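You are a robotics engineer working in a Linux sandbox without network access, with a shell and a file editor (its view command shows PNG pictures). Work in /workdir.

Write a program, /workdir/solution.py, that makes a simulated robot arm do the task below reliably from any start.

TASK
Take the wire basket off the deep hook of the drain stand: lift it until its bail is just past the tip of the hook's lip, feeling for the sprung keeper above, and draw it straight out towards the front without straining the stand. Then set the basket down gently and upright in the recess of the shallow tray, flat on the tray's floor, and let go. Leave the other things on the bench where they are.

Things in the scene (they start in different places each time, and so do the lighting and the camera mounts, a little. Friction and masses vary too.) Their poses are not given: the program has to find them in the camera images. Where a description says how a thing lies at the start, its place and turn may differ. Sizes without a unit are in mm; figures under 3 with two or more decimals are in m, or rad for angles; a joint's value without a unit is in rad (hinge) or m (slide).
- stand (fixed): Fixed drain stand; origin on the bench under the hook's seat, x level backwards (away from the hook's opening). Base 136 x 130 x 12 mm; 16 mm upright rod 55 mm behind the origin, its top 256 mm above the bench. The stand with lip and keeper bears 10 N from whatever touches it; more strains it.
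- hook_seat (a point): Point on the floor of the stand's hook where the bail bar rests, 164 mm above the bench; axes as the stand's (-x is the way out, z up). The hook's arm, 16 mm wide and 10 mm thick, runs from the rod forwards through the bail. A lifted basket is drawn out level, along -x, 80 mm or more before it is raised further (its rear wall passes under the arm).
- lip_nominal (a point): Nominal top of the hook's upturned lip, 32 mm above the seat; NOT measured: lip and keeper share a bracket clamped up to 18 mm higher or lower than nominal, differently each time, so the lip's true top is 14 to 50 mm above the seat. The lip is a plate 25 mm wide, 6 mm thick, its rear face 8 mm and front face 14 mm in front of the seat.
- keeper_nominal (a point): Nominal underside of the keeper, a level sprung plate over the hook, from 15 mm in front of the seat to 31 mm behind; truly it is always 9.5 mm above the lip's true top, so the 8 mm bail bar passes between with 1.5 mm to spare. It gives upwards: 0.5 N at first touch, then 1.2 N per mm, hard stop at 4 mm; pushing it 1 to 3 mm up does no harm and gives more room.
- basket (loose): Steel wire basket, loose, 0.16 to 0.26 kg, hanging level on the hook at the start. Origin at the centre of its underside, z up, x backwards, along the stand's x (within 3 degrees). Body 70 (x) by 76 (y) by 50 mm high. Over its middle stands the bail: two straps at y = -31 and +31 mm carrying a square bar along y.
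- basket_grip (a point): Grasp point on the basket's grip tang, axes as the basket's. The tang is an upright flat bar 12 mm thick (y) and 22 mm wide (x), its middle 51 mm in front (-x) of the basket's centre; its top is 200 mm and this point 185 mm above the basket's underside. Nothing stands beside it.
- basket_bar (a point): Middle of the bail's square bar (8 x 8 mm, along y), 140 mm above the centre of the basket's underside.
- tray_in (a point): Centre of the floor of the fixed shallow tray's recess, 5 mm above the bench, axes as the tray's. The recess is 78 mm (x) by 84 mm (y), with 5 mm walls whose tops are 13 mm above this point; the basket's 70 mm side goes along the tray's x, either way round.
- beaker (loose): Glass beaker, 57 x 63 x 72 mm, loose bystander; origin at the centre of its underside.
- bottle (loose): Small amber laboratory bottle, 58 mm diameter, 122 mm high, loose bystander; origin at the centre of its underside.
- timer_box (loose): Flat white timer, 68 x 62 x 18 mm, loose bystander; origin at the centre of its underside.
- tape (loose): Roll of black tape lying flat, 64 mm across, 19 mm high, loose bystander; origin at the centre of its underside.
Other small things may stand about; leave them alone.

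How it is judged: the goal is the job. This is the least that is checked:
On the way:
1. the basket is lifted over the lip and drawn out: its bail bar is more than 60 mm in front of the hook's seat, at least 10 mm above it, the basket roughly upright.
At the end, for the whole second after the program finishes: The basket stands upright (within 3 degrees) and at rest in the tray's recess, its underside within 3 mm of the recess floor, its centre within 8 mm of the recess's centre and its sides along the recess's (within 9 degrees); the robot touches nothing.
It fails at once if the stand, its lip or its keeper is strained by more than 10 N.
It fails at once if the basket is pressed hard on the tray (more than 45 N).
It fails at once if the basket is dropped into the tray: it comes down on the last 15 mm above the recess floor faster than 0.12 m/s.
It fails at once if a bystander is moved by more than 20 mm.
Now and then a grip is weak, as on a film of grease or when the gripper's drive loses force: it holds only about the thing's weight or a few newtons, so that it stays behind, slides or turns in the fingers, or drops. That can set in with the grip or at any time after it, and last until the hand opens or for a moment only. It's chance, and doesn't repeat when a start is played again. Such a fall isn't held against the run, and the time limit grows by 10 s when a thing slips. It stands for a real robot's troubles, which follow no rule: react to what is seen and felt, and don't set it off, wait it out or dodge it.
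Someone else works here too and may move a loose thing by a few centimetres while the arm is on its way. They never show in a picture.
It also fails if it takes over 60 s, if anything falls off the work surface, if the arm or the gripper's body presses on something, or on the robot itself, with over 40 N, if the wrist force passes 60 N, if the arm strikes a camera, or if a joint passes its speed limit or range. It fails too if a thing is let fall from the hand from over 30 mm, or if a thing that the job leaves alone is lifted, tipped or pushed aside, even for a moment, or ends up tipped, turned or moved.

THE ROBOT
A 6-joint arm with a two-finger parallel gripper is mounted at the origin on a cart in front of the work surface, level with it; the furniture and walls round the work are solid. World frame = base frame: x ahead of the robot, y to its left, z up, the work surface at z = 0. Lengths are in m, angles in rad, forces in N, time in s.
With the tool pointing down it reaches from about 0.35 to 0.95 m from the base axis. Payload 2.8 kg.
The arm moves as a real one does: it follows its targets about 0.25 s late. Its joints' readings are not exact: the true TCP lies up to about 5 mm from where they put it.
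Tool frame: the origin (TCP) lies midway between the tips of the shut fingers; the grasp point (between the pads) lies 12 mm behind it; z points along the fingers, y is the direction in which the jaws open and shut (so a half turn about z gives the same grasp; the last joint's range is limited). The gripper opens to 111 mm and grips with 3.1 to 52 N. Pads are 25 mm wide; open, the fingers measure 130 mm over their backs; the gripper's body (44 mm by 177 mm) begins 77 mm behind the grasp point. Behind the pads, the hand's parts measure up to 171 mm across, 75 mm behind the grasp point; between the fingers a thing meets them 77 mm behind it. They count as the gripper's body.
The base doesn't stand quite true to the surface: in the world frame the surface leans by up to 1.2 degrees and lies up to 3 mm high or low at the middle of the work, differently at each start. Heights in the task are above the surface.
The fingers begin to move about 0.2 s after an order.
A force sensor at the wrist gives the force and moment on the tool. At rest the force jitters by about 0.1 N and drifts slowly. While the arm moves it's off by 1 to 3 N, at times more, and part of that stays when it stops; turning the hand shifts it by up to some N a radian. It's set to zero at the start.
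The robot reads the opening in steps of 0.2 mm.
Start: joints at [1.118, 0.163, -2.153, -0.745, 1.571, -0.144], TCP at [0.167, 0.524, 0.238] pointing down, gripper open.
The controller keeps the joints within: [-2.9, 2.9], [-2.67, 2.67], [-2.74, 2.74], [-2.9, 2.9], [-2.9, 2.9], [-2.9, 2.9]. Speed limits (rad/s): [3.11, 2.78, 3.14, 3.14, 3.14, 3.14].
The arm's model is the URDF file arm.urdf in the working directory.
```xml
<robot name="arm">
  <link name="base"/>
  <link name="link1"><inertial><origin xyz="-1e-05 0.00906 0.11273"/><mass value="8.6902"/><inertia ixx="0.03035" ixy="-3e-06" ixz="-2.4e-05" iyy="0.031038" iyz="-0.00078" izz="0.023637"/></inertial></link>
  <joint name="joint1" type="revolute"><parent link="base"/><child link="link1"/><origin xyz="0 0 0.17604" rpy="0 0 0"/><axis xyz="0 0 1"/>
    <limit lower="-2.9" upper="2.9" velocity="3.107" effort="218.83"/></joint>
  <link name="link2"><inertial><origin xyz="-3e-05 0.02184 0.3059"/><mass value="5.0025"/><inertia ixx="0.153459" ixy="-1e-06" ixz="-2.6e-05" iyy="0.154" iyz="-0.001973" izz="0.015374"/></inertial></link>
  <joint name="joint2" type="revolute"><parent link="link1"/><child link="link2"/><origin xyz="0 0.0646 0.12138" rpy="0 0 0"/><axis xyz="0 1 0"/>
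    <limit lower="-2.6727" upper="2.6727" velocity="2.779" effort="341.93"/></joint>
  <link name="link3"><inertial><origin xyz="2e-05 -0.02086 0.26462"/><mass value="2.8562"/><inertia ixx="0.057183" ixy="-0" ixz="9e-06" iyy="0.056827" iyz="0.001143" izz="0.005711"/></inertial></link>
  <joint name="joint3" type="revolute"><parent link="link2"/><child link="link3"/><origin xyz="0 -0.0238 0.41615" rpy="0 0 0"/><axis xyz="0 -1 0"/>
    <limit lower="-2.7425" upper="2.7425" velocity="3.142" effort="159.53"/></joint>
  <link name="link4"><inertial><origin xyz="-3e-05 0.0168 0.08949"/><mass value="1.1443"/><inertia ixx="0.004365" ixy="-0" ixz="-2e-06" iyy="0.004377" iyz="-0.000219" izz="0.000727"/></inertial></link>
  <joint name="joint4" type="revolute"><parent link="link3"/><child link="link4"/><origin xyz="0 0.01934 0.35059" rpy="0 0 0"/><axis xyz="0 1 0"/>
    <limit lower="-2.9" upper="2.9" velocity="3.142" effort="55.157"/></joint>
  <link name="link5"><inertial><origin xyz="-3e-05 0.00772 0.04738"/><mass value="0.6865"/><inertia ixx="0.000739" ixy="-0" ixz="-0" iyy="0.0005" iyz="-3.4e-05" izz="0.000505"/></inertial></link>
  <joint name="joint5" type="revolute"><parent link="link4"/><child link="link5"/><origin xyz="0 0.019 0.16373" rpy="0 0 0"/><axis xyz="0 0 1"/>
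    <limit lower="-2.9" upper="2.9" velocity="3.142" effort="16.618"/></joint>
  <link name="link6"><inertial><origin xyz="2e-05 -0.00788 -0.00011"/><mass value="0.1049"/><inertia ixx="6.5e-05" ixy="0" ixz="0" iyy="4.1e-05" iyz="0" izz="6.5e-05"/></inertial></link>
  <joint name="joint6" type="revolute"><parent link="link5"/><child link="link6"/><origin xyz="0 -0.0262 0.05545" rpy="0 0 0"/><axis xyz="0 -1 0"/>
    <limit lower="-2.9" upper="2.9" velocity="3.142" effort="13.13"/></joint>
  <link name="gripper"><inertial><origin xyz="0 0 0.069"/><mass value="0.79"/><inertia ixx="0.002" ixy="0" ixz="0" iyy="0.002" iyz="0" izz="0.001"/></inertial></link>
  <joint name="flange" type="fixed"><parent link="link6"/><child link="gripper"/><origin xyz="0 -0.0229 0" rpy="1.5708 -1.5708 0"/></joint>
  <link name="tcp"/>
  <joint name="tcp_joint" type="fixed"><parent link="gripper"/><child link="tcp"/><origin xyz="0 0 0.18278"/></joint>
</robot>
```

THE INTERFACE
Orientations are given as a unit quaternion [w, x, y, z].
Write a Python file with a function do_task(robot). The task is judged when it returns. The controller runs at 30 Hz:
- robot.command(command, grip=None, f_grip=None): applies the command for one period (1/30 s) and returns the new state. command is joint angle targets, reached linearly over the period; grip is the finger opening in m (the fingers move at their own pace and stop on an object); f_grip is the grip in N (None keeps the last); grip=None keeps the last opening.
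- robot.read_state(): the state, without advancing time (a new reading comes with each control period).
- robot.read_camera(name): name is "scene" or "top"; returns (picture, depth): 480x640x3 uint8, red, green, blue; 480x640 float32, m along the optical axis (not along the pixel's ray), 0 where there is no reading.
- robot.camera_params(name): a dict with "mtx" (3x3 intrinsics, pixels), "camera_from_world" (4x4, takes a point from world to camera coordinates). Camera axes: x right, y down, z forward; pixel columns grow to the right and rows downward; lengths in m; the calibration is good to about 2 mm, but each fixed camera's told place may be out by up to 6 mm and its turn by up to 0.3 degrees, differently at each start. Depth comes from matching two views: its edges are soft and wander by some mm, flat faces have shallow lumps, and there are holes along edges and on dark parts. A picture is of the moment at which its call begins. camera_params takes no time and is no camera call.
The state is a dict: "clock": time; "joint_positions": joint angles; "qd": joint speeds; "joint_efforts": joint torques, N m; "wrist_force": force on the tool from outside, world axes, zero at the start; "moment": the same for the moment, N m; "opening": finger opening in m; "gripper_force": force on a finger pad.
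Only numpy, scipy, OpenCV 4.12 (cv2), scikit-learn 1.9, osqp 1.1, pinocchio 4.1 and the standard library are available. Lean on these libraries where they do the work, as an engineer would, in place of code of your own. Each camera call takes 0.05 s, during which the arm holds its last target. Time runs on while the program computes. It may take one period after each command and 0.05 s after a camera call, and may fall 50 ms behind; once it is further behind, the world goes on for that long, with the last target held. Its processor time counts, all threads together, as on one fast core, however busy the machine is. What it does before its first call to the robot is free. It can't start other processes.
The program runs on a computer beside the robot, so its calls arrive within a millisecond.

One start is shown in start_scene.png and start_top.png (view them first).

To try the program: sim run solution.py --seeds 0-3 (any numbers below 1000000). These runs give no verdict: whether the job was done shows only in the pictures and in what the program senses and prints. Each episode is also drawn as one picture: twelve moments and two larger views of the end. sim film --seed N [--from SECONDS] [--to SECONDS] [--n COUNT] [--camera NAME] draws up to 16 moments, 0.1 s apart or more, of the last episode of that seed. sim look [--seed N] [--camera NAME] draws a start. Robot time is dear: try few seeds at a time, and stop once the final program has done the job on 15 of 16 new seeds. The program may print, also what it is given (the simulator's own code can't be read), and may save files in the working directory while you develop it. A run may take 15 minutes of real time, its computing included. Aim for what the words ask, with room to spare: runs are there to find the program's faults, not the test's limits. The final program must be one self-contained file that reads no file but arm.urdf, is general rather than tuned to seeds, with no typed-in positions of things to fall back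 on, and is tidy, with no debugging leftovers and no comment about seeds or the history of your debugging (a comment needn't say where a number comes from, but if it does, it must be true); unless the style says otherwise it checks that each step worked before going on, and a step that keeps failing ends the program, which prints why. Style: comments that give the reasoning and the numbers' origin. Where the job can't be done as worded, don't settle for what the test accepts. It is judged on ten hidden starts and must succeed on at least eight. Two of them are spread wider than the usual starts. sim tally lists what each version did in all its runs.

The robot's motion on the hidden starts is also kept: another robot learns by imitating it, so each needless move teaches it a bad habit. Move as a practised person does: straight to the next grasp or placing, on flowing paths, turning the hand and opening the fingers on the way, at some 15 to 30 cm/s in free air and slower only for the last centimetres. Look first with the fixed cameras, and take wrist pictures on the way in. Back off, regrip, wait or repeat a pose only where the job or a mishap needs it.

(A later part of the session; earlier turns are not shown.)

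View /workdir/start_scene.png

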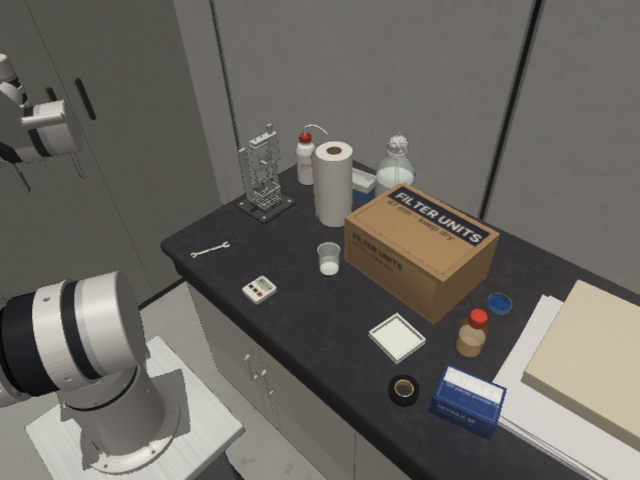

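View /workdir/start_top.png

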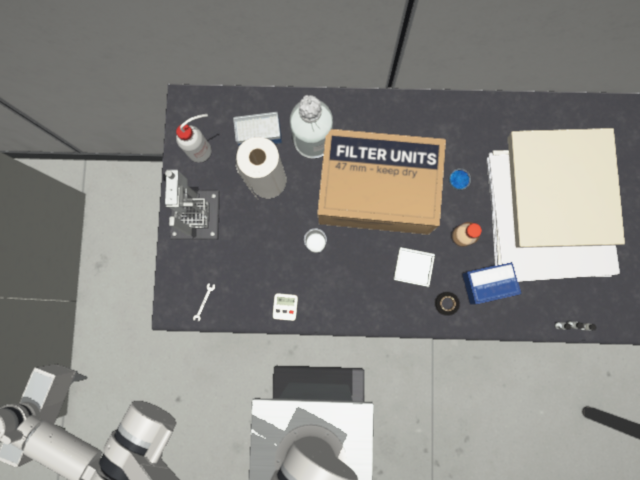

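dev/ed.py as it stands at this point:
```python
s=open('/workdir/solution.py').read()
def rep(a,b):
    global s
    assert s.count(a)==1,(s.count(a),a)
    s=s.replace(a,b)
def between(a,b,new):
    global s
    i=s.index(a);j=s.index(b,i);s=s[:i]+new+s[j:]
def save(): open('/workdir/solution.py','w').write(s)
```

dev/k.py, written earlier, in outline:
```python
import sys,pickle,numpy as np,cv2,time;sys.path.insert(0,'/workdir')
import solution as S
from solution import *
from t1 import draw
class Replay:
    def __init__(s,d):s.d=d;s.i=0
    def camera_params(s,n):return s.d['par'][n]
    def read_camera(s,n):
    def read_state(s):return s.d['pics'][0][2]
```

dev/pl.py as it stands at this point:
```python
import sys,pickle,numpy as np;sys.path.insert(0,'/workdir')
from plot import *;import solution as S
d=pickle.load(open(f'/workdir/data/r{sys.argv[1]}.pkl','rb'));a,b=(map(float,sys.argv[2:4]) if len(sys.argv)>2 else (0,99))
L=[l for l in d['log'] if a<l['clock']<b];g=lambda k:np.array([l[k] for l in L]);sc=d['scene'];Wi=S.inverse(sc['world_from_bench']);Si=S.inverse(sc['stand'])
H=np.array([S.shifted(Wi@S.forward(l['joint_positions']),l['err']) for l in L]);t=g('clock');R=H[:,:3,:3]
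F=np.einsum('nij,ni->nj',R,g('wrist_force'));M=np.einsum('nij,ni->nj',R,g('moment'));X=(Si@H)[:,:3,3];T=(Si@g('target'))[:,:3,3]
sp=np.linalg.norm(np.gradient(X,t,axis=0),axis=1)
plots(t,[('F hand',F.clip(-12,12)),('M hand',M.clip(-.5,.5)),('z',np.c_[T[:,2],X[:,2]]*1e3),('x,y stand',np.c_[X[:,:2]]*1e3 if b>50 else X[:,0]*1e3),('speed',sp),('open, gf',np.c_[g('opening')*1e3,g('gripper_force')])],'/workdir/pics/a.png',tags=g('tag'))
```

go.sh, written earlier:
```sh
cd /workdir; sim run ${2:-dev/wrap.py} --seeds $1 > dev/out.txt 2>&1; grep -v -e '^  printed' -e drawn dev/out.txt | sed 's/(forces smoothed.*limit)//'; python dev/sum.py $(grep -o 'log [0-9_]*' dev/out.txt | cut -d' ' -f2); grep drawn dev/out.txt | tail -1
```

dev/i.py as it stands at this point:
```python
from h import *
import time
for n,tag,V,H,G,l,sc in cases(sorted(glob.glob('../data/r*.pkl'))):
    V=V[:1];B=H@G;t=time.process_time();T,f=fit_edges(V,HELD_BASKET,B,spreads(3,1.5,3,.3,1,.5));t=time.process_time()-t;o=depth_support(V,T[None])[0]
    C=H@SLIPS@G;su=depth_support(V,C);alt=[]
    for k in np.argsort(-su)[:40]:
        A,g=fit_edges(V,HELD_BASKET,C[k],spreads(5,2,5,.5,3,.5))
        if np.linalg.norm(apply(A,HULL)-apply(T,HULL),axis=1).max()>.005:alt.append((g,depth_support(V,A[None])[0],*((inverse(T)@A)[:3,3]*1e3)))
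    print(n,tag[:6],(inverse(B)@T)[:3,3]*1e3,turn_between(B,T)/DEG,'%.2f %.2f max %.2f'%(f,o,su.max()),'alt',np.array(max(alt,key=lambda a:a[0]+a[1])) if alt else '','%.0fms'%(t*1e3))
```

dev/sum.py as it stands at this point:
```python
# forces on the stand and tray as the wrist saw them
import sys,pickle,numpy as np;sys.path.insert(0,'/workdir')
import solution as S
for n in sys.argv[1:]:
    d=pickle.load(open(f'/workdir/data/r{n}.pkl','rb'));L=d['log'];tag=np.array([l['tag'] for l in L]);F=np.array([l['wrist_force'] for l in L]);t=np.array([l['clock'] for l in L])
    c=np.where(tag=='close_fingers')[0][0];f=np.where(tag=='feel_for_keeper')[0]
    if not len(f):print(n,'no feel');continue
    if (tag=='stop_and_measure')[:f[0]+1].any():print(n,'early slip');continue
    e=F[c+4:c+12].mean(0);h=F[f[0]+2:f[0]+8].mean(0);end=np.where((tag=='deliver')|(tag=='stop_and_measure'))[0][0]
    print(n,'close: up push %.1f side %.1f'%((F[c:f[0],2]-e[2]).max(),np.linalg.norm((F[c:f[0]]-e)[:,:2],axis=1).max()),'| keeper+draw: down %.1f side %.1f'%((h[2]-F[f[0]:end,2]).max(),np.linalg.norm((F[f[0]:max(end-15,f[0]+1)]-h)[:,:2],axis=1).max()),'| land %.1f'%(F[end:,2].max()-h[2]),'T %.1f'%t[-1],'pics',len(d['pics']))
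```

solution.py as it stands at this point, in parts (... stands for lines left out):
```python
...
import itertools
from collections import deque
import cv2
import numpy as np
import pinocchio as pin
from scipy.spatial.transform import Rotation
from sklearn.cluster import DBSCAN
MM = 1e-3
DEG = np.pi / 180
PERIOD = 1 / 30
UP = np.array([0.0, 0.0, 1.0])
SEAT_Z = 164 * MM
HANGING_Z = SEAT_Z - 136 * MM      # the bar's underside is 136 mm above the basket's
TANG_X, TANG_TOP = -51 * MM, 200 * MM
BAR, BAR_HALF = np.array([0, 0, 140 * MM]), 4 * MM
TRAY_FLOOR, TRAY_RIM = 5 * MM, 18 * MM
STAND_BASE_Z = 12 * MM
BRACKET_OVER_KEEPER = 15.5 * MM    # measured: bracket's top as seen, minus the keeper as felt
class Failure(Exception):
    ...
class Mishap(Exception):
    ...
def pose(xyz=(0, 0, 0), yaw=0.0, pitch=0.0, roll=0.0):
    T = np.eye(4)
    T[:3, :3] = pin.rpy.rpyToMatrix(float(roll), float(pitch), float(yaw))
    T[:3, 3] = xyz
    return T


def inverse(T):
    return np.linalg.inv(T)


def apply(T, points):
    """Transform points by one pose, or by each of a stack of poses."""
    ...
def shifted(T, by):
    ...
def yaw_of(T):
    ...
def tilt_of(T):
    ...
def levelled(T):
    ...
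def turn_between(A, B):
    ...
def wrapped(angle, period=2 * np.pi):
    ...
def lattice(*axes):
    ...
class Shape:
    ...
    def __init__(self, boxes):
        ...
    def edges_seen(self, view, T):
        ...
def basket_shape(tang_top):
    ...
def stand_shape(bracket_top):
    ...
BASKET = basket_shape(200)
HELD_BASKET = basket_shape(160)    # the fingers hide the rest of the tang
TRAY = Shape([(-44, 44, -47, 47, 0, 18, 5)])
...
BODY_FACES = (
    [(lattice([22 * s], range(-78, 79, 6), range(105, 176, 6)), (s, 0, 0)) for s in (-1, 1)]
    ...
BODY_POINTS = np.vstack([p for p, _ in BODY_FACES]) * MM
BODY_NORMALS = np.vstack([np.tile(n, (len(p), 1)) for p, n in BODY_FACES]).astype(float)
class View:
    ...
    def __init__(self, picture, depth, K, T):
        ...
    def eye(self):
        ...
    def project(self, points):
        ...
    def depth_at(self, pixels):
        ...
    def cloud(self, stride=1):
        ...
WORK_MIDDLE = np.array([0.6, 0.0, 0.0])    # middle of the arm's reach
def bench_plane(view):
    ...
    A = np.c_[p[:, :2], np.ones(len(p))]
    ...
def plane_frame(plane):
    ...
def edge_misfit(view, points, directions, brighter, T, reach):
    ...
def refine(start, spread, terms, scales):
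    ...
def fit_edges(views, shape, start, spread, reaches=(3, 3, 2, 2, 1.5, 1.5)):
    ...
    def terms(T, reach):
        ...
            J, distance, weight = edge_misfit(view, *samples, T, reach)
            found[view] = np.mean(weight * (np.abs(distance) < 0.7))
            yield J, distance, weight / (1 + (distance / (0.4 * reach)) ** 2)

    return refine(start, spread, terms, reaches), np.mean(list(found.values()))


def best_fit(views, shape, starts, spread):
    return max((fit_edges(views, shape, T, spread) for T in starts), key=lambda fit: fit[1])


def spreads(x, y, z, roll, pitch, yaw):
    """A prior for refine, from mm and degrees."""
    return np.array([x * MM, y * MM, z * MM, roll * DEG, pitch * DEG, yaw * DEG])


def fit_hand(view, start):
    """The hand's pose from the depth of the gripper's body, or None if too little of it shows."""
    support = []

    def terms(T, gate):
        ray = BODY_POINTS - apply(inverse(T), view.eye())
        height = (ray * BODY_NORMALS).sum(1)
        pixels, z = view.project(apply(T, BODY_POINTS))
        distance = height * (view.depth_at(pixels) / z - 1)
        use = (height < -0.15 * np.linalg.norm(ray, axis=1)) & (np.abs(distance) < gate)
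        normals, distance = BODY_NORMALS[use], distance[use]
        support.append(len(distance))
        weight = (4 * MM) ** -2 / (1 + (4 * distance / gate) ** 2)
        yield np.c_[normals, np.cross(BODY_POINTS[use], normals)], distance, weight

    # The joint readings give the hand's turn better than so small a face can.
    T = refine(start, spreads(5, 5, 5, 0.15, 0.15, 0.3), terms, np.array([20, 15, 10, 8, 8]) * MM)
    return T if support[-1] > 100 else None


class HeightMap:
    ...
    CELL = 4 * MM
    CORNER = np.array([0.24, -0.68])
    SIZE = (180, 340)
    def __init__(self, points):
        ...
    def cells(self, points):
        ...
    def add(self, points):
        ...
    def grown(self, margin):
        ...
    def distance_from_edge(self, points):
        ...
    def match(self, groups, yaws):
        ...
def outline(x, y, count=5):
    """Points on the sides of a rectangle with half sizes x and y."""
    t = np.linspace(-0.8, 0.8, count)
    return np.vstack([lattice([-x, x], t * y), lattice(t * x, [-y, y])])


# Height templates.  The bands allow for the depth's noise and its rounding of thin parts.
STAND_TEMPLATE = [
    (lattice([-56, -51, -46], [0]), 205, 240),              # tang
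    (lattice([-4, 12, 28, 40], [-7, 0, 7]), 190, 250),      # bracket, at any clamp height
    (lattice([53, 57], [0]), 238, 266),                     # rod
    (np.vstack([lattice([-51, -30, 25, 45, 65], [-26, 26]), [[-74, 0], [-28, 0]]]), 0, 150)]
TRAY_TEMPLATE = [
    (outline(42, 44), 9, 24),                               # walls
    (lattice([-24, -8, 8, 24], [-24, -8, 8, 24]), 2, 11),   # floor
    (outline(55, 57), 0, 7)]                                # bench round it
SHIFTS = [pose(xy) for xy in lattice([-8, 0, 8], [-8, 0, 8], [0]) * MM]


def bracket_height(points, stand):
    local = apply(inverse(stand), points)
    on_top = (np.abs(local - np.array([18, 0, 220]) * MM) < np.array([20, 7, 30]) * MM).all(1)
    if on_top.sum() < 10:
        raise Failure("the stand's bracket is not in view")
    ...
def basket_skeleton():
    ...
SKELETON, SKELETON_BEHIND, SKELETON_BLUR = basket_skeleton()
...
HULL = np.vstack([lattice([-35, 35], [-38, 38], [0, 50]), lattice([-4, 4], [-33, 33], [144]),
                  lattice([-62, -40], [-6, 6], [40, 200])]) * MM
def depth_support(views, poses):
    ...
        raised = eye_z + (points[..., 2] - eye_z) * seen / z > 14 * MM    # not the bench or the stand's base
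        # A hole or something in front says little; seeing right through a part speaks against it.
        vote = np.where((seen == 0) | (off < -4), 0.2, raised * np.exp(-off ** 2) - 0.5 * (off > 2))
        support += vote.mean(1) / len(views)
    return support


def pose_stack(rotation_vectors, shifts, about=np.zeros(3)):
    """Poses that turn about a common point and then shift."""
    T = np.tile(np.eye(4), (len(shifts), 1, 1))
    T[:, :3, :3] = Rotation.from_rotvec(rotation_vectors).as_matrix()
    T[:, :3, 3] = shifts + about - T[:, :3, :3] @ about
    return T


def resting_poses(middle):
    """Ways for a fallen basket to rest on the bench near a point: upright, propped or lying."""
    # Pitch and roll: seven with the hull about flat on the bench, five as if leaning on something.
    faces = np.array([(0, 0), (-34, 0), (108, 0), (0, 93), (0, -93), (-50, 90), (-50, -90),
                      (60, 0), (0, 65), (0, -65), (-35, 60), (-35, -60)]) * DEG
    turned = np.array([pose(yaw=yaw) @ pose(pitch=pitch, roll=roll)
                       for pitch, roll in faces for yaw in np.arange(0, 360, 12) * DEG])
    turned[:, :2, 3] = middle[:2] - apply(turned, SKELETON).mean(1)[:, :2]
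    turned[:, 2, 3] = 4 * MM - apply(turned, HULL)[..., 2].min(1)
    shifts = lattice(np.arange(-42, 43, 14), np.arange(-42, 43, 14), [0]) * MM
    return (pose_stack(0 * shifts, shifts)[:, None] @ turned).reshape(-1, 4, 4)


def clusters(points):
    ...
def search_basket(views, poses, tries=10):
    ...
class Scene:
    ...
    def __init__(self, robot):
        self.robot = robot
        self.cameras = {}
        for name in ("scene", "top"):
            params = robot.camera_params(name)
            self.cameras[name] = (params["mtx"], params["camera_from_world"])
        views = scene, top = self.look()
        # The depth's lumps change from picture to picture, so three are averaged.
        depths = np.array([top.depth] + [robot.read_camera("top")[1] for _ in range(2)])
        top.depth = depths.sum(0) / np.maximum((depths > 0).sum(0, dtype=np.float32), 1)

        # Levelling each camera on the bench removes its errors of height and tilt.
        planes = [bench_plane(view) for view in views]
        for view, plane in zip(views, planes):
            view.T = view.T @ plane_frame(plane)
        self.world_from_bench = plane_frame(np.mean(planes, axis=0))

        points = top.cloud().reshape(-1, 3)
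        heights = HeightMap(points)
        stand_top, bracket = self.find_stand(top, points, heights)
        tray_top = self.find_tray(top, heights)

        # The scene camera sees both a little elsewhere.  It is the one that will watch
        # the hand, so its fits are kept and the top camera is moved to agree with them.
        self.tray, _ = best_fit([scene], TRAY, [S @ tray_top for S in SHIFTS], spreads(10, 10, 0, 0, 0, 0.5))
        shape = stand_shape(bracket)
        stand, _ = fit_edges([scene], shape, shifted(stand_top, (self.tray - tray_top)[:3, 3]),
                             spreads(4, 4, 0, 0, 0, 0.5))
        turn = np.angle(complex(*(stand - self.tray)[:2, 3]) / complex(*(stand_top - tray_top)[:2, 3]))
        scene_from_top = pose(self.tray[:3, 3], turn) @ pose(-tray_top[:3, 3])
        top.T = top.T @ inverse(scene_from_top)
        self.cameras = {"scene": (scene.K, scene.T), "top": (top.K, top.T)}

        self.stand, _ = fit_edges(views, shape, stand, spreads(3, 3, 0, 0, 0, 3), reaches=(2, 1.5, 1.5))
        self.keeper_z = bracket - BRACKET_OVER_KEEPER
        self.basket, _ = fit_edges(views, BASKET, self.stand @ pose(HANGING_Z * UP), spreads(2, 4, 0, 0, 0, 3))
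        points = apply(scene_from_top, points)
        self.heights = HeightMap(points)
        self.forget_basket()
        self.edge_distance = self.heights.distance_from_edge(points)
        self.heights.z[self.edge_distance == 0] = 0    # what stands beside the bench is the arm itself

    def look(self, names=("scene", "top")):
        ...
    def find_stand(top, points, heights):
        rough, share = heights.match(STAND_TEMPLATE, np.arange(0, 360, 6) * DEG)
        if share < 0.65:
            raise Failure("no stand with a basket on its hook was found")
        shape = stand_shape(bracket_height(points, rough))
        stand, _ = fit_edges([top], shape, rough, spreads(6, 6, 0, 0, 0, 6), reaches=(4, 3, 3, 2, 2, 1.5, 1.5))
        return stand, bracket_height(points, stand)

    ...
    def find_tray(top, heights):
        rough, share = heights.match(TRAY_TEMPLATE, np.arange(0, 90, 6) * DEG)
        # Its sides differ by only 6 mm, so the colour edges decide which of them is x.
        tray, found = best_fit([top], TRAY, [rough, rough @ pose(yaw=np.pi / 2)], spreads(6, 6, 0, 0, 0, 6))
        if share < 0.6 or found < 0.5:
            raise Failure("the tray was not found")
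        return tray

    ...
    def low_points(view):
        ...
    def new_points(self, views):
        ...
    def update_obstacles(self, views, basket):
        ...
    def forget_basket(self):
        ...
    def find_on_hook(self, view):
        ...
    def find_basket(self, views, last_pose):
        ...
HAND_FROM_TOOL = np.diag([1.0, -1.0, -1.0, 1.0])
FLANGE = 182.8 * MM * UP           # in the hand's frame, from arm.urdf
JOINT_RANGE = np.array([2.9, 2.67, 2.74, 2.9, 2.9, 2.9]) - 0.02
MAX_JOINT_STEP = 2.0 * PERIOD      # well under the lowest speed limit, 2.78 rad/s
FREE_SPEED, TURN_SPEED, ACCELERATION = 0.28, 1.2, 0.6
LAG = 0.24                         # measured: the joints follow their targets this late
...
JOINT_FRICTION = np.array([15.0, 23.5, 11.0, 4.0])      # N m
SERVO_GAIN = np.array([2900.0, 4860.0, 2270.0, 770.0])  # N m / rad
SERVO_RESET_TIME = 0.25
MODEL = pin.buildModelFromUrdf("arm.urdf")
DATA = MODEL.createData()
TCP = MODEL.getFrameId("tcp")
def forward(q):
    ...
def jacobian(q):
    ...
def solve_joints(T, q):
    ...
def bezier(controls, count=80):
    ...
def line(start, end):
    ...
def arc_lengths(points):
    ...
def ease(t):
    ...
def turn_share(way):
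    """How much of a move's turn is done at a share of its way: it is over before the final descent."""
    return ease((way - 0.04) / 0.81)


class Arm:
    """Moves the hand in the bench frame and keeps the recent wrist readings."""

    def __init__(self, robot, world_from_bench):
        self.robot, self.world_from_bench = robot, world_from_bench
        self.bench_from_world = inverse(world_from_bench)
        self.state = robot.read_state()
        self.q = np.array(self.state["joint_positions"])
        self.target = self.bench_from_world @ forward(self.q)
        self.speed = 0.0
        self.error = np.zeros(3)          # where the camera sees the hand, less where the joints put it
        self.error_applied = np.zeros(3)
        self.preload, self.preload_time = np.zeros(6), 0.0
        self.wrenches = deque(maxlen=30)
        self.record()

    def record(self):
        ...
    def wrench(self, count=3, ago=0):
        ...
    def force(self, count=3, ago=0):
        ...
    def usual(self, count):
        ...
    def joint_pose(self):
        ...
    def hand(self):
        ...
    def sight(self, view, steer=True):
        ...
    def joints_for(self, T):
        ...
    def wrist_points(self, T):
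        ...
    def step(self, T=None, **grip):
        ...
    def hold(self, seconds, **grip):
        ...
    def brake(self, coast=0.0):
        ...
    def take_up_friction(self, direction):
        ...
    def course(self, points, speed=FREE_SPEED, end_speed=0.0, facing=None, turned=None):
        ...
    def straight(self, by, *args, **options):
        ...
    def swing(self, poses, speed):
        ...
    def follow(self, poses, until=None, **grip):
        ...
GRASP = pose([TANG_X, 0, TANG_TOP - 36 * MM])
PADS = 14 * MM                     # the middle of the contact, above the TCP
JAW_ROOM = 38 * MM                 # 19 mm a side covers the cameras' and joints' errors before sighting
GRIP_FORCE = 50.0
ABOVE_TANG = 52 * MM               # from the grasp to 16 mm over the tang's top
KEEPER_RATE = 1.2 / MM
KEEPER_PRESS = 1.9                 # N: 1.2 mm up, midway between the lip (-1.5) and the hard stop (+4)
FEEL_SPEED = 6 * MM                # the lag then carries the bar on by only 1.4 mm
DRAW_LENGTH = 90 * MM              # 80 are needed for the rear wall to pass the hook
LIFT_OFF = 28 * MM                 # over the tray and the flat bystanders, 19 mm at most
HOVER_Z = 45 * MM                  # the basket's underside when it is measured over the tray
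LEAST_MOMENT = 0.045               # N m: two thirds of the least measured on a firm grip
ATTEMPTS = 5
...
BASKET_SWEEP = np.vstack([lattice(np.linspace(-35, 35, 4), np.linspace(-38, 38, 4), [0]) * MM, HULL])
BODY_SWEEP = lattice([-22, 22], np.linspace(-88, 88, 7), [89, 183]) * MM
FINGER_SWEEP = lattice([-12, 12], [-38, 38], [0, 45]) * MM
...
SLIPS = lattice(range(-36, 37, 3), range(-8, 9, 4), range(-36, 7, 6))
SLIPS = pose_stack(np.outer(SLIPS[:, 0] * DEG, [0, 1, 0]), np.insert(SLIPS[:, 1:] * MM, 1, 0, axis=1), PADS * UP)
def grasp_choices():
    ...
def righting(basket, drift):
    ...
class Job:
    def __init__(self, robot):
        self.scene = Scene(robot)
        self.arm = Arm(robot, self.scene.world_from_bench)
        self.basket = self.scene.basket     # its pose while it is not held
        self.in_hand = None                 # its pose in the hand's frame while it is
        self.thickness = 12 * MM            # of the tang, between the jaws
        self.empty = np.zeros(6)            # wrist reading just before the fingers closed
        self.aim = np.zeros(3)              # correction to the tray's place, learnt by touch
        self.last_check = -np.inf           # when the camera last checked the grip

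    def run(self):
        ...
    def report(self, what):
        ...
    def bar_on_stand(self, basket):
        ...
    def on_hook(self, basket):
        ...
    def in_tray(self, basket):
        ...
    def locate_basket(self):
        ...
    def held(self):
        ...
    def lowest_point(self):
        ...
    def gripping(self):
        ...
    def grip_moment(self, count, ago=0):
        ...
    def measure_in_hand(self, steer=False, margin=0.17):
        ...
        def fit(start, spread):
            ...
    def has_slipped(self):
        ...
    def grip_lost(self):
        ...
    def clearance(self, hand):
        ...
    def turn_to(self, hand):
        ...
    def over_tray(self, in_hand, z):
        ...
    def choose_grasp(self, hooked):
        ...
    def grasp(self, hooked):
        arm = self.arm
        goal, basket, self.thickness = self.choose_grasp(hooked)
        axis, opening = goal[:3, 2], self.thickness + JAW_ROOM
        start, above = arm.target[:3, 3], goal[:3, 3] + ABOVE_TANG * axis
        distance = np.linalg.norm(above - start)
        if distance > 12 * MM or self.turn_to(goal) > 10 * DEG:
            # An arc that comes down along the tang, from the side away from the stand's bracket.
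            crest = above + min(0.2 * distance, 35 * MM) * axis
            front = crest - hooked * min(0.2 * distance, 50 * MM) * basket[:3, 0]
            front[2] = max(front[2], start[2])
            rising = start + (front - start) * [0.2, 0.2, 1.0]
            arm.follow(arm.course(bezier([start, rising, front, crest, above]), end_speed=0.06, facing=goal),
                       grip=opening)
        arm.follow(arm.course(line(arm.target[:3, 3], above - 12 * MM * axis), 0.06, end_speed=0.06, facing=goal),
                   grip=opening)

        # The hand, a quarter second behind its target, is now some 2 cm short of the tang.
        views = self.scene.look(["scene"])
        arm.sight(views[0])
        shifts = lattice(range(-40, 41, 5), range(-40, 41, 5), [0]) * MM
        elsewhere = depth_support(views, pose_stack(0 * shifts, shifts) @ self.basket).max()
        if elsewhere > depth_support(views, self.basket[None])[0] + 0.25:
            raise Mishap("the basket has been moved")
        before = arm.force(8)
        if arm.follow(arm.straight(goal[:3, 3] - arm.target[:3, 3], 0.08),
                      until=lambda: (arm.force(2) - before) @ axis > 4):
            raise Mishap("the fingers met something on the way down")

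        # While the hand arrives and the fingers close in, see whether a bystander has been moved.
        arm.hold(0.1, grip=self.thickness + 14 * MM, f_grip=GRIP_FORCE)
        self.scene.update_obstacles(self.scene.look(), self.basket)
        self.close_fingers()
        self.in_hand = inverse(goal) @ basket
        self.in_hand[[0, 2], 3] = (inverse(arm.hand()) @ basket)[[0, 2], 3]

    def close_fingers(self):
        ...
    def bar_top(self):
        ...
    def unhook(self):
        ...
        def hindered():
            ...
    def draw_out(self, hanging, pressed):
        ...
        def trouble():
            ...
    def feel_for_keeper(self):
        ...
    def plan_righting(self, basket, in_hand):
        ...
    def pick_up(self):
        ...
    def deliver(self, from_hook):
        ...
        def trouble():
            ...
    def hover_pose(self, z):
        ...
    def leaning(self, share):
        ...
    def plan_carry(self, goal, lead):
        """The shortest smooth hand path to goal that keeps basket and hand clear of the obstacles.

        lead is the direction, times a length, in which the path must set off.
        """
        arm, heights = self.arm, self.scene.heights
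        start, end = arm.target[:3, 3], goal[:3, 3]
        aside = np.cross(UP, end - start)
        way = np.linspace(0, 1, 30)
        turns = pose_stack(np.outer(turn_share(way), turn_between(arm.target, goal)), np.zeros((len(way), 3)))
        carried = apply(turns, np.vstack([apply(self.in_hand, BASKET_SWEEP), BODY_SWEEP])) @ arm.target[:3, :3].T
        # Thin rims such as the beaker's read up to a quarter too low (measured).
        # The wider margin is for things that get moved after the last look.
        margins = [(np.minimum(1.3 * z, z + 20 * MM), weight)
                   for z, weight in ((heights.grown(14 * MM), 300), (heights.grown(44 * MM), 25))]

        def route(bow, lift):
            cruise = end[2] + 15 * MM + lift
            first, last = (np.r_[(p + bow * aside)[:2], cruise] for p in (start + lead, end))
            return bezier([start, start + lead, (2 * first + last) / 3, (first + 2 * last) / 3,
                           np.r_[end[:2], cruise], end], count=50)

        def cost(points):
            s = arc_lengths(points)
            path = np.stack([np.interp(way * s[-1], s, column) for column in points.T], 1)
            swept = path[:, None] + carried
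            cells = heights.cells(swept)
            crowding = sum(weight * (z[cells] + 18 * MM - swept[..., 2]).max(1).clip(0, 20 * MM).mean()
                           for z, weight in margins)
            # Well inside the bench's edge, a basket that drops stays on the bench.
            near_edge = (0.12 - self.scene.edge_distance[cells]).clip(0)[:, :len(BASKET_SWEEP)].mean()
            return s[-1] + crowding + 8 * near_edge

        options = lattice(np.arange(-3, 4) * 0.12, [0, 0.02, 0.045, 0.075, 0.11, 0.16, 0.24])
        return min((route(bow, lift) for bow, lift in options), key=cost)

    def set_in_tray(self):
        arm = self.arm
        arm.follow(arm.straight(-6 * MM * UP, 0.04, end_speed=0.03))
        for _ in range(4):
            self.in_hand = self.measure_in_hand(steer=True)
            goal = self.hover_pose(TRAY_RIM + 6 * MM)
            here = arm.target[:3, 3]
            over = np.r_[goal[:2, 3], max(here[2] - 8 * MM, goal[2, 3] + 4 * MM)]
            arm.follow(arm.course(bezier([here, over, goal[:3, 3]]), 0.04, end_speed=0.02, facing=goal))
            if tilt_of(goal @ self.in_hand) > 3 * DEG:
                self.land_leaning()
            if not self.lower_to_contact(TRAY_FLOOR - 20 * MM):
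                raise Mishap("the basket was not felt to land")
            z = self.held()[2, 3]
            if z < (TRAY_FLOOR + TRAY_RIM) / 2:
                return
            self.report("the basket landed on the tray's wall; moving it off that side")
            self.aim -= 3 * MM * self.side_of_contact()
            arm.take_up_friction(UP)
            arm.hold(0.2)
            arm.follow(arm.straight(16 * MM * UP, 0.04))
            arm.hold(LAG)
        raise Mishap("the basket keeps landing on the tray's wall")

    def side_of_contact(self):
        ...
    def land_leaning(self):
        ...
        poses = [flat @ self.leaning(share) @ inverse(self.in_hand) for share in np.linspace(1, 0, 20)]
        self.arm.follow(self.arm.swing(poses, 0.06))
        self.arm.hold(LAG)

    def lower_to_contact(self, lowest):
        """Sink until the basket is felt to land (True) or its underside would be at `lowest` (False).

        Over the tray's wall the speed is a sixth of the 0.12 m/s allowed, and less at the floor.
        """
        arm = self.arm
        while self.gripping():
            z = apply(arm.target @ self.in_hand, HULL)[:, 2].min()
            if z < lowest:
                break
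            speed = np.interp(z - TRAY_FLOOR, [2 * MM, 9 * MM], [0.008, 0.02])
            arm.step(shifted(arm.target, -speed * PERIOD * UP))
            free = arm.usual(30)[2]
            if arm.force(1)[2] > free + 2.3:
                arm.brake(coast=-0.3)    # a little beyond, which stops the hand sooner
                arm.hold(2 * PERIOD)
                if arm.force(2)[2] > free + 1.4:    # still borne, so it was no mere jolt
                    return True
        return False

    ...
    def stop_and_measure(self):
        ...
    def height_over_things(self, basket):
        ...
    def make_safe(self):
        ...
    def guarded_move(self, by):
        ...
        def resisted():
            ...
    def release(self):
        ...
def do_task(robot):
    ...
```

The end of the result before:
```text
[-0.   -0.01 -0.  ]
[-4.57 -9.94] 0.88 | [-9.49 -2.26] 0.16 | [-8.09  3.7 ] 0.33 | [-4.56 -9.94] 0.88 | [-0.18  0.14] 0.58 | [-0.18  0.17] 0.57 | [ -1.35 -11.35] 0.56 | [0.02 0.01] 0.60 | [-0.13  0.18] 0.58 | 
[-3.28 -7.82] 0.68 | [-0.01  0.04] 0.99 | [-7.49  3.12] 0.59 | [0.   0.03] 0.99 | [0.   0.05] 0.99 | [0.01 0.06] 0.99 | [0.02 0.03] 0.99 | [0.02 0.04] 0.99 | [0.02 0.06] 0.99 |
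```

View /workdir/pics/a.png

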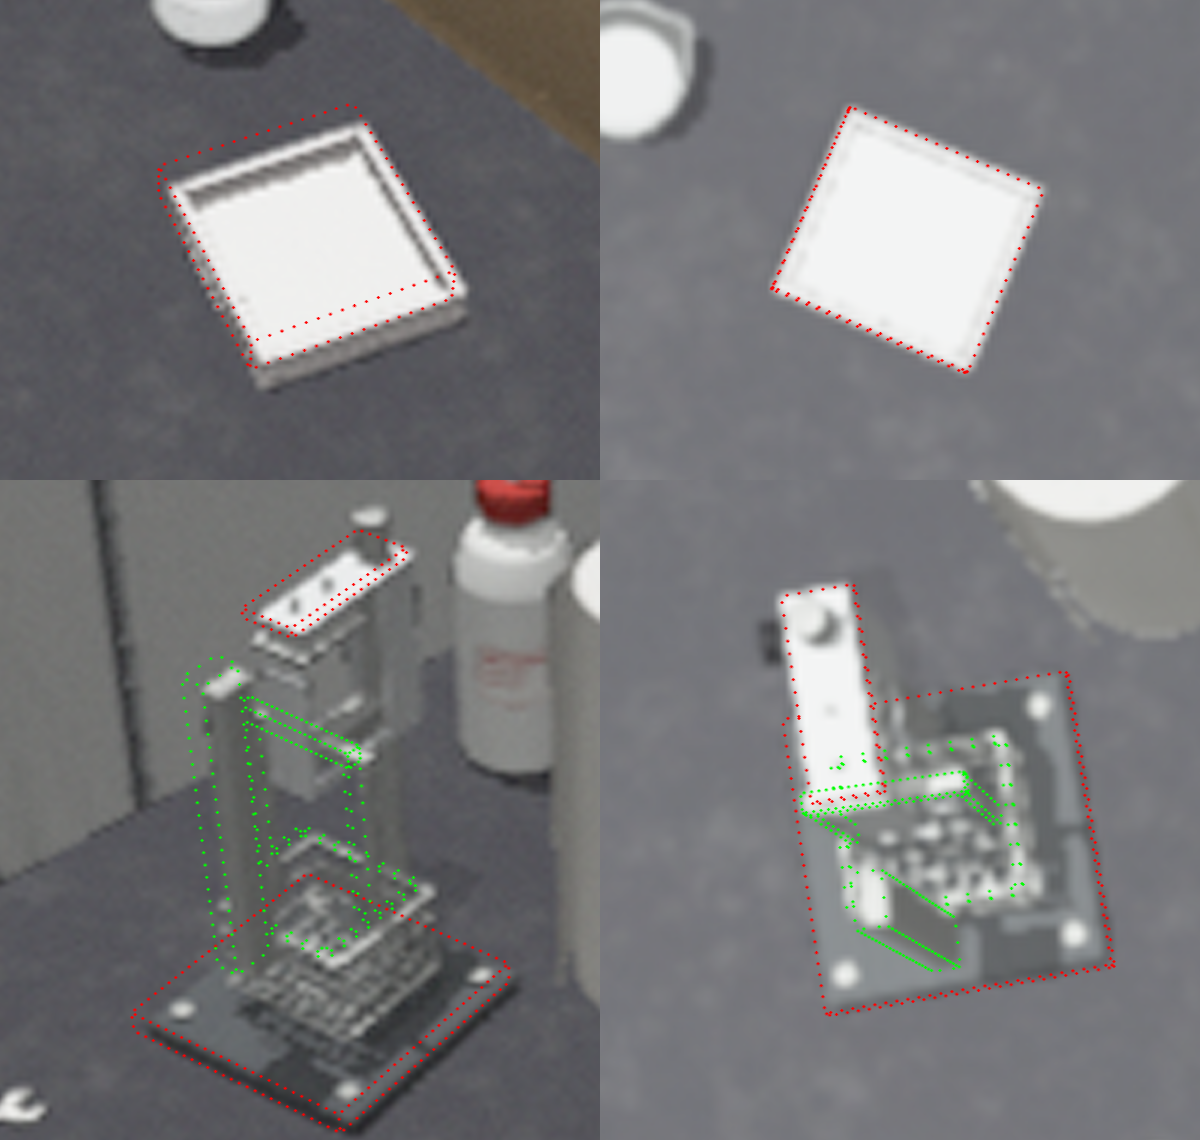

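```bash
cd /workdir/dev; python - <<'E'
from ed import *
rep('''SHIFTS = [pose(xy) for xy in lattice([-8, 0, 8], [-8, 0, 8], [0]) * MM]
''','')
rep('''def best_fit(views''','''def around(T, reach, step):
    """Copies of a pose on a level grid (reach and step in mm)."""
    ticks = range(-reach, reach + 1, step)
    shifts = lattice(ticks, ticks, [0]) * MM
    return pose_stack(0 * shifts, shifts) @ T


def best_fit(views''')
between('def pose_stack','def resting_poses','')
rep('''def inverse(T):''','''def pose_stack(rotation_vectors, shifts, about=np.zeros(3)):
    """Poses that turn about a common point and then shift."""
    T = np.tile(np.eye(4), (len(shifts), 1, 1))
    T[:, :3, :3] = Rotation.from_rotvec(rotation_vectors).as_matrix()
    T[:, :3, 3] = shifts + about - T[:, :3, :3] @ about
    return T


def inverse(T):''')
between('        # The scene camera sees both a little','        turn = np.angle','''        # The scene camera sees both elsewhere: each camera may be out by 6 mm and by 0.3 degrees
        # (7 mm at this range).  It is the one that will watch the hand, so its fits are kept
        # and the top camera is moved to agree with them.
        self.tray, found = best_fit([scene], TRAY, around(tray_top, 24, 8), spreads(10, 10, 0, 0, 0, 0.5))
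        if found < 0.4:
            raise Failure("the scene camera does not see the tray where the top camera does")
        shape = stand_shape(bracket)
        stand, _ = best_fit([scene], shape, around(shifted(stand_top, (self.tray - tray_top)[:3, 3]), 5, 5),
                            spreads(4, 4, 0, 0, 0, 0.5))
        # The truth is likeliest halfway between the two; this stands until the hand is sighted.
        self.likely_error = (stand - stand_top)[:3, 3] / 2
''')
rep('''        tray, found = best_fit([top], TRAY, [rough, rough @ pose(yaw=np.pi / 2)], spreads(6, 6, 0, 0, 0, 6))
        if share < 0.6 or found < 0.5:''','''        if share < 0.6:
            raise Failure("the tray was not found")
        starts = [*around(rough, 4, 4), *around(rough @ pose(yaw=np.pi / 2), 4, 4)]
        tray, found = best_fit([top], TRAY, starts, spreads(6, 6, 0, 0, 0, 6))
        if found < 0.5:''')
rep('''        # Its sides differ by only 6 mm, so the colour edges decide which of them is x.
        if share < 0.6:
            raise Failure("the tray was not found")
''','''        if share < 0.6:
            raise Failure("the tray was not found")
        # Its sides differ by only 6 mm, so the colour edges decide which of them is x.
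''')
rep('''        if found < 0.5:
            raise Failure("the tray was not found")''','''        if found < 0.5:
            raise Failure("the tray's outline is unclear")''')
rep('''        stand, _ = fit_edges([top], shape, rough, spreads(6, 6, 0, 0, 0, 6), reaches=(4, 3, 3, 2, 2, 1.5, 1.5))
''','''        starts = [T @ pose(yaw=yaw * DEG) for T in around(rough, 3, 6) for yaw in (-3, 3)]
        stand, _ = best_fit([top], shape, starts, spreads(6, 6, 0, 0, 0, 6))
''')
rep("def __init__(self, robot, world_from_bench):","def __init__(self, robot, world_from_bench, error):")
rep("self.error = np.zeros(3)          # where","self.error = error                # where")
rep("Arm(robot, self.scene.world_from_bench)","Arm(robot, self.scene.world_from_bench, self.scene.likely_error)")
rep("np.array([20, 15, 10, 8, 8])","np.array([25, 18, 12, 8, 8])")
rep('''        shifts = lattice(range(-40, 41, 5), range(-40, 41, 5), [0]) * MM
        elsewhere = depth_support(views, pose_stack(0 * shifts, shifts) @ self.basket).max()
''','''        elsewhere = depth_support(views, around(self.basket, 40, 5)).max()
''')
rep('''    shifts = lattice(np.arange(-42, 43, 14), np.arange(-42, 43, 14), [0]) * MM
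    return (pose_stack(0 * shifts, shifts)[:, None] @ turned).reshape(-1, 4, 4)''','''    return (around(np.eye(4), 42, 14)[:, None] @ turned).reshape(-1, 4, 4)''')
save()
E
cat > o.py <<'E'
from k import *
import glob,v,t1
src=[(f[-13:-4],Replay(pickle.load(open(f,'rb')))) for f in sorted(glob.glob('../data/r*.pkl'))[2:]]+[(str(s),t1.R(v.load(s))) for s in (0,1)]
seen=set()
for n,r in src:
    key=r.camera_params('top')['mtx'][0,2]
    if key in seen:continue
    seen.add(key);t=time.process_time();sc=Scene(r);t=time.process_time()-t
    P=[r.d['pics'][k][3] for k in(0,1)] if hasattr(r,'i') else [r.d[k][0] for k in('scene','top')]
    V=[View(*p,*sc.cameras[k]) for p,k in zip(P,('scene','top'))];z=spreads(0,0,0,0,0,0);sh=stand_shape(sc.keeper_z+.0155);rel=inverse(sc.stand)@sc.basket
    i,j=sc.heights.cells(np.array([[.5,-.05],[.61,.06]]))
    print(n,'%.2fs'%t,'cam diff',sc.likely_error[:2]*2e3,'tray',np.array([fit_edges([x],TRAY,sc.tray,z,(1.5,))[1] for x in V]),'stand',np.array([fit_edges([x],sh,sc.stand,z,(1.5,))[1] for x in V]),'basket',rel[:2,3]*1e3,'%.1f'%(yaw_of(rel)/DEG),depth_support(V[:1],sc.basket[None]),'beaker %.0f'%(sc.heights.z[i[0]:i[1],j[0]:j[1]].max()*1e3))
E
python o.py; python pl.py 14711_658 11 20
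```

View /workdir/pics/a.png

```text
13899_620 1.08s cam diff [3.24 6.56] tray [0.97 0.94] stand [0.54 0.39] basket [-0.1  -1.23] -1.2 [0.59] beaker 46
```

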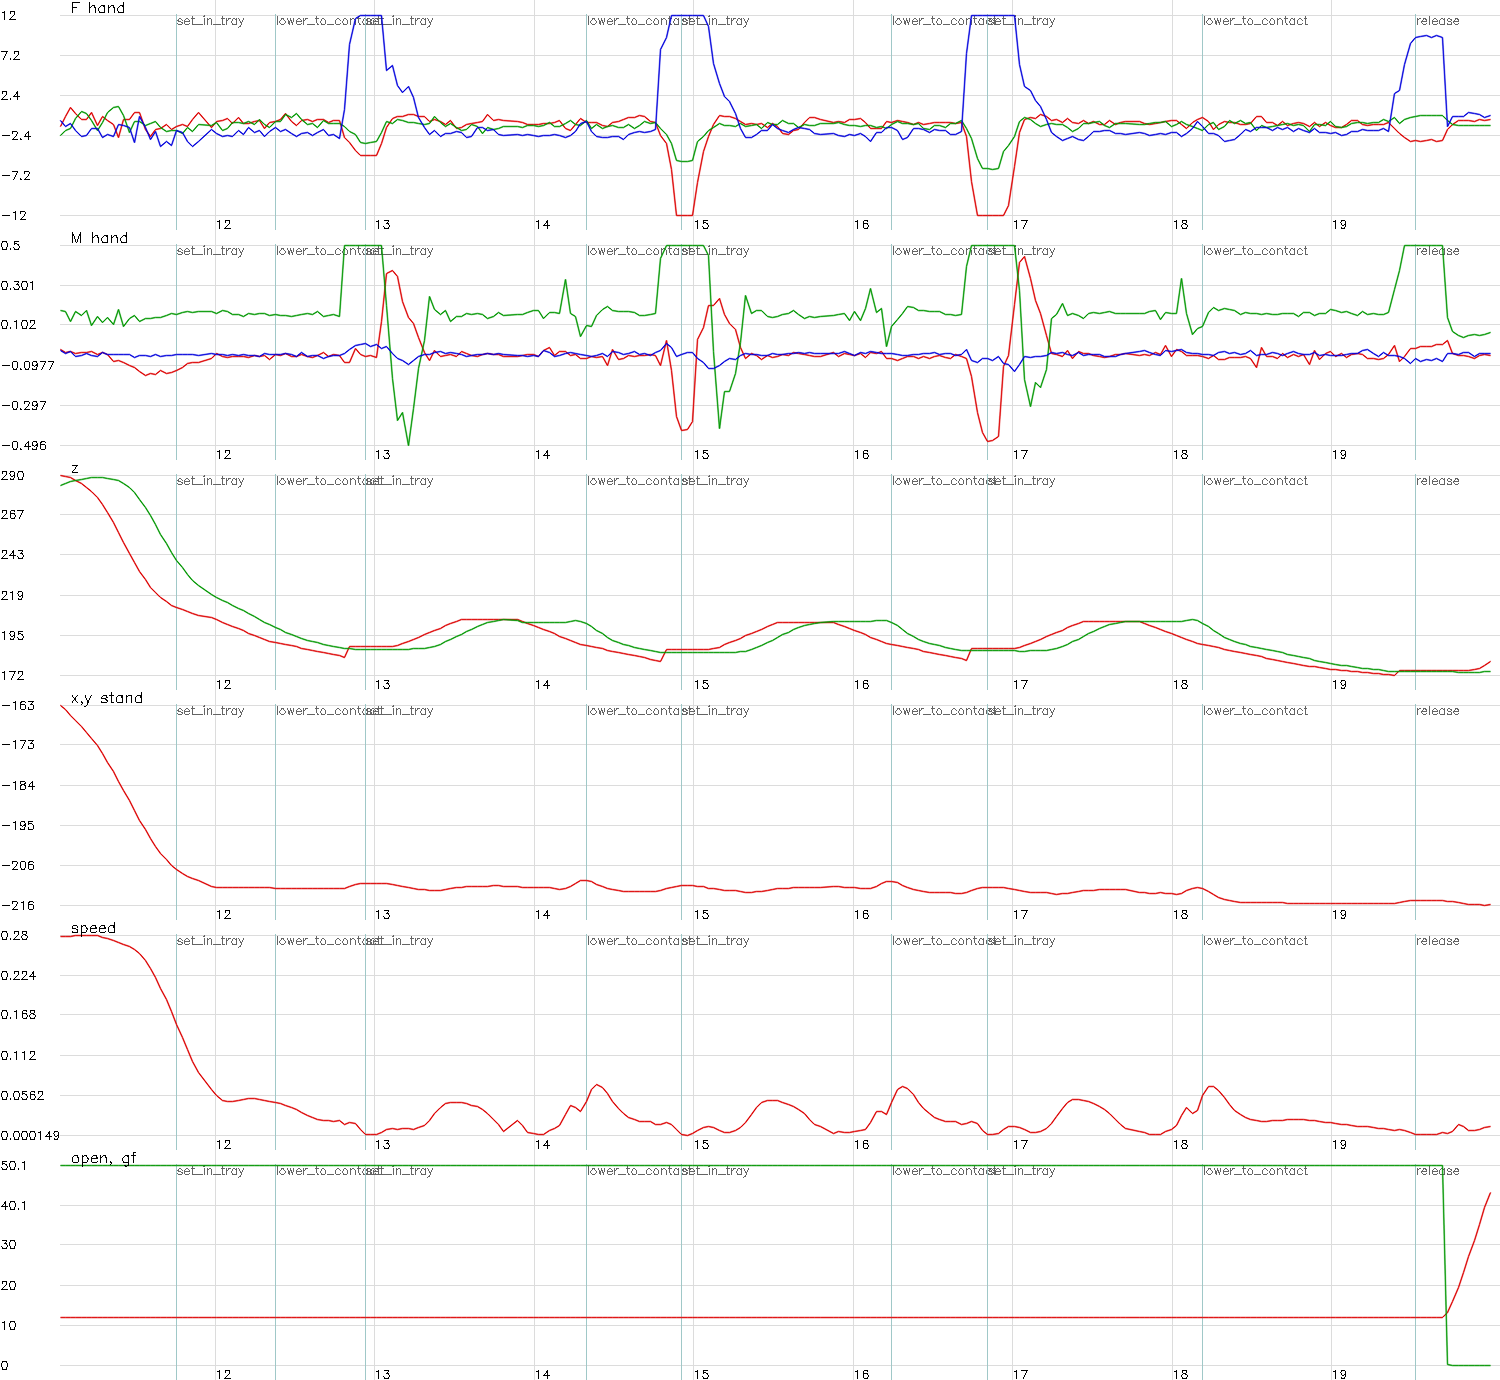

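```bash
cd /workdir/dev; python - <<'E'
from ed import *
rep('''                arm.brake(coast=-0.3)    # a little beyond, which stops the hand sooner
                arm.hold(2 * PERIOD)
''','''                # Pulling the target back as far again for a moment stops the hand sooner.
                arm.brake(coast=-1.0)
                arm.step()
                arm.brake()
''')
rep("[2 * MM, 9 * MM], [0.008, 0.02])","[2 * MM, 6 * MM], [0.009, 0.015])")
rep("Over the tray's wall the speed is a sixth of the 0.12 m/s allowed, and less at the floor.","Meeting the tray's wall at 20 mm/s has given 40 N of the 45 allowed (measured), hence 15.")
rep("end_speed=0.02, facing","end_speed=0.015, facing")
rep("goal = self.hover_pose(TRAY_RIM + 6 * MM)","goal = self.hover_pose(TRAY_RIM + 5 * MM)")
rep('''            arm.follow(arm.straight(16 * MM * UP, 0.04))
            arm.hold(LAG)
''','''            arm.follow(arm.straight(14 * MM * UP, 0.04))
            arm.hold(LAG)
            arm.take_up_friction(-UP)
            arm.hold(0.1)
''')
rep("read up to a quarter too low (measured)","read up to 28 mm too low (measured)")
rep("(np.minimum(1.3 * z, z + 20 * MM), weight)","(z + np.clip(z - 20 * MM, 0, 28 * MM), weight)")
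rep('''def best_fit(views, shape, starts, spread):
    return max((fit_edges(views, shape, T, spread) for T in starts), key=lambda fit: fit[1])''','''def best_fit(views, shape, starts, spread):
    """Try each start briefly and finish the three most promising."""
    trials = sorted((fit_edges(views, shape, T, spread, (3, 2, 1.5)) for T in starts), key=lambda fit: -fit[1])
    return max((fit_edges(views, shape, T, spread) for T, _ in trials[:3]), key=lambda fit: fit[1])''')
save()
E
sed -i "s/\['mtx'\]\[0,2\]/['camera_from_world'][0,3]/" o.py; OMP_NUM_THREADS=1 OPENBLAS_NUM_THREADS=1 python o.py
```

```text
13899_620 0.31s cam diff [-0.11  6.17] tray [0.96 0.94] stand [0.53 0.41] basket [-2.11 -0.74] -1.5 [0.64] beaker 46
13901_623 0.29s cam diff [-1.53  1.53] tray [0.92 0.96] stand [0.63 0.39] basket [-2.95 -1.58] -3.2 [0.66] beaker 48
13906_619 0.28s cam diff [-7.52 10.49] tray [0.94 0.95] stand [0.44 0.4 ] basket [-1.55 -0.93] -2.1 [0.64] beaker 59
13915_621 0.28s cam diff [-1.21 -3.46] tray [0.93 0.99] stand [0.56 0.43] basket [-0.16 -1.1 ] -2.5 [0.61] beaker 57
14078_808 0.28s cam diff [-3.67 -0.25] tray [0.86 0.96] stand [0.52 0.27] basket [-1.72  2.18] -0.3 [0.57] beaker 53
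14108_842 0.28s cam diff [-3.25 -2.94] tray [0.94 0.93] stand [0.58 0.45] basket [-0.03  4.36] 0.1 [0.52] beaker 55
14155_878 0.29s cam diff [ 4.29 -1.4 ] tray [0.92 0.96] stand [0.61 0.4 ] basket [-0.94 -1.46] -1.0 [0.61] beaker 51
/r14246_8 0.29s cam diff [ 0.58 -0.87] tray [0.95 0.96] stand [0.5  0.43] basket [-1.14 -3.73] 0.6 [0.61] beaker 48
r14248_10 0.29s cam diff [2.8  1.83] tray [0.94 0.98] stand [0.46 0.57] basket [-1.54  4.11] -1.2 [0.6] beaker 53
/r14260_7 0.29s cam diff [-10.57   0.26] tray [0.82 0.99] stand [0.61 0.43] basket [0.72 4.11] 2.3 [0.6] beaker 49
14318_129 0.30s cam diff [ 2.11 -6.03] tray [0.94 0.93] stand [0.56 0.44] basket [-0.58 -3.23] -0.0 [0.54] beaker 51
14321_130 0.30s cam diff [-8.01 -3.73] tray [0.95 0.93] stand [0.56 0.43] basket [-2.12  4.  ] -0.5 [0.58] beaker 56
14323_133 0.30s cam diff [-2.03 -3.83] tray [0.95 0.92] stand [0.47 0.28] basket [-1.18  0.17] 1.5 [0.6] beaker 63
14420_300 0.29s cam diff [ 3.  -2.9] tray [0.93 0.94] stand [0.59 0.29] basket [-1.25 -3.86] -1.8 [0.67] beaker 49
14543_472 0.28s cam diff [ 2.   -3.24] tray [0.82 0.96] stand [0.59 0.34] basket [-1.94 -1.02] -0.4 [0.65] beaker 53
14543_473 0.29s cam diff [5.26 6.09] tray [0.94 0.99] stand [0.58 0.36] basket [-1.26 -4.6 ] 0.1 [0.61] beaker 57
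14573_474 0.29s cam diff [ -0.93 -10.44] tray [0.84 0.99] stand [0.58 0.42] basket [-1.33  1.23] -0.6 [0.62] beaker 52
14699_656 0.29s cam diff [-5.76 -2.46] tray [0.95 0.98] stand [0.46 0.46] basket [-0.41  0.84] -2.2 [0.59] beaker 54
14700_655 0.29s cam diff [-1.43  4.45] tray [0.94 0.95] stand [0.53 0.39] basket [-0.38  4.36] -0.4 [0.57] beaker 55
14711_658 0.29s cam diff [ -0.93 -17.15] tray [0.88 0.99] stand [0.64 0.46] basket [-0.65 -4.27] -1.9 [0.61] beaker 53
14714_654 0.29s cam diff [3.11 1.52] tray [0.91 0.96] stand [0.65 0.45] basket [-1.09  2.02] 0.8 [0.58] beaker 56
14717_686 0.29s cam diff [ 3.31 -5.38] tray [0.92 0.99] stand [0.54 0.27] basket [-0.28  2.86] -1.0 [0.65] beaker 52
14728_702 0.28s cam diff [1.3  1.01] tray [0.96 0.95] stand [0.3  0.35] basket [ 0.63 -3.93] -2.0 [0.64] beaker 50
14729_710 0.29s cam diff [2.07 1.75] tray [0.91 0.96] stand [0.63 0.49] basket [ 1.04 -4.78] 1.1 [0.56] beaker 55
14741_689 0.29s cam diff [-11.01 -13.7 ] tray [0.92 0.95] stand [0.65 0.49] basket [-0.54 -2.98] -0.4 [0.52] beaker 53
0 0.29s cam diff [-8.85 -3.95] tray [0.93 0.96] stand [0.58 0.44] basket [-1.38  2.94] -0.1 [0.63] beaker 56
1 0.29s cam diff [  4.22 -10.7 ] tray [0.94 0.93] stand [0.5  0.47] basket [-0.32 -0.86] -0.1 [0.57] beaker 52
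```

```bash
cd /workdir/dev; sed -i "s/tag=='deliver')|/tag=='deliver')|(tag=='make_safe')|/" sum.py
f(){ echo "$2" > /workdir/dev/fault.json; echo "=== $2"; bash /workdir/dev/go.sh $1 dev/fault.py; }
f 20 '["draw_out",0.75,3.1,99]'; f 21 '["draw_out",1.1,3.1,0.25]';  f 22 '["draw_out",1.3,0.017,0.5]'; f 13 '["deliver",0.8,0,0.55]'; f 23 '["lower_to_contact",0.0,3.1,99]'
```

```text
=== ["draw_out",0.75,3.1,99]
seed 20: ran (30.85 s, 0.27 s of it while the program computed)
  peaks : {'wrist_N': 5.25, 'joint_speed': 0.21}
    8.0 s: the basket did not come out freely
    13.1 s: the basket's weight was not in the hand
    The basket stands in the tray.
    final (mm) [-1.3  0.9  4.1] tilt 0.1 yaw -0.6 | stand [0.59 0.25] 6 keeper 213 tray [ 0.48 -0.24] -15
    log 14870_891
1 run
14870_891 close: up push 0.2 side 3.4 | keeper+draw: down 2.7 side 0.7 | land 6.8 T 29.5 pics 25
seed 20 drawn, picture: /workdir/pics/film_47_20.png
=== ["draw_out",1.1,3.1,0.25]
seed 21: ran (18.25 s, 0.28 s of it while the program computed)
  peaks : {'wrist_N': 9.99, 'joint_speed': 0.32}
    8.8 s: the basket has slipped, but is past the lip
    The basket stands in the tray.
    final (mm) [ 0.6 -2.2  6.6] tilt 0.1 yaw -0.2 | stand [0.59 0.2 ] -9 keeper 222 tray [ 0.41 -0.19] 17
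    log 14890_925
1 run
14890_925 close: up push 0.3 side 2.9 | keeper+draw: down 2.4 side 0.8 | land 12.5 T 16.9 pics 12
seed 21 drawn, picture: /workdir/pics/film_48_21.png
=== ["draw_out",1.3,0.017,0.5]
seed 22: ran (14.3 s, 1.5 s of it while the program computed)
  peaks : {'wrist_N': 3.98, 'joint_speed': 0.19}
    8.4 s: the basket did not come out freely
    Stopped: the basket cannot be found
    final (mm) [-32.8 278.9  46.9] tilt 0.0 yaw 17.9 | stand [0.58 0.17] 11 keeper 189 tray [ 0.52 -0.12] -7
    log 14913_959
1 run
14913_959 close: up push 1.5 side 3.8 | keeper+draw: down 2.2 side 0.8 | land 5.0 T 12.4 pics 12
seed 22 drawn, picture: /workdir/pics/film_49_22.png
=== ["deliver",0.8,0,0.55]
seed 13: ran (27.29 s, 2.59 s of it while the program computed)
  peaks : {'wrist_N': 3.41, 'joint_speed': 0.58}
    10.0 s: the basket has come down on the way
    17.6 s: there is no room to turn the basket upright
    Stopped: the basket's tang cannot be reached
    final (mm) [ 197.7 -156.1   40.3] tilt 90.3 yaw 5.4 | stand [0.59 0.15] -2 keeper 221 tray [ 0.5 -0.3] -25
    log 14947_993
1 run
14947_993 close: up push 0.3 side 1.9 | keeper+draw: down 1.7 side 0.9 | land 4.2 T 25.2 pics 18
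seed 13 drawn, picture: /workdir/pics/film_50_13.png
=== ["lower_to_contact",0.0,3.1,99]
seed 23: ran (19.12 s, 0.28 s of it while the program computed)
  peaks : {'wrist_N': 6.17, 'joint_speed': 0.29}
    11.5 s: the basket landed on the tray's wall; moving it off that side
    The basket stands in the tray.
    final (mm) [-3.8 -0.3  3.3] tilt 0.2 yaw -0.6 | stand [0.57 0.23] -8 keeper 214 tray [ 0.51 -0.26] -26
    log 14974_27
1 run
14974_27 close: up push 0.5 side 1.4 | keeper+draw: down 2.0 side 1.5 | land 9.6 T 17.8 pics 11
seed 23 drawn, picture: /workdir/pics/film_51_23.png
```

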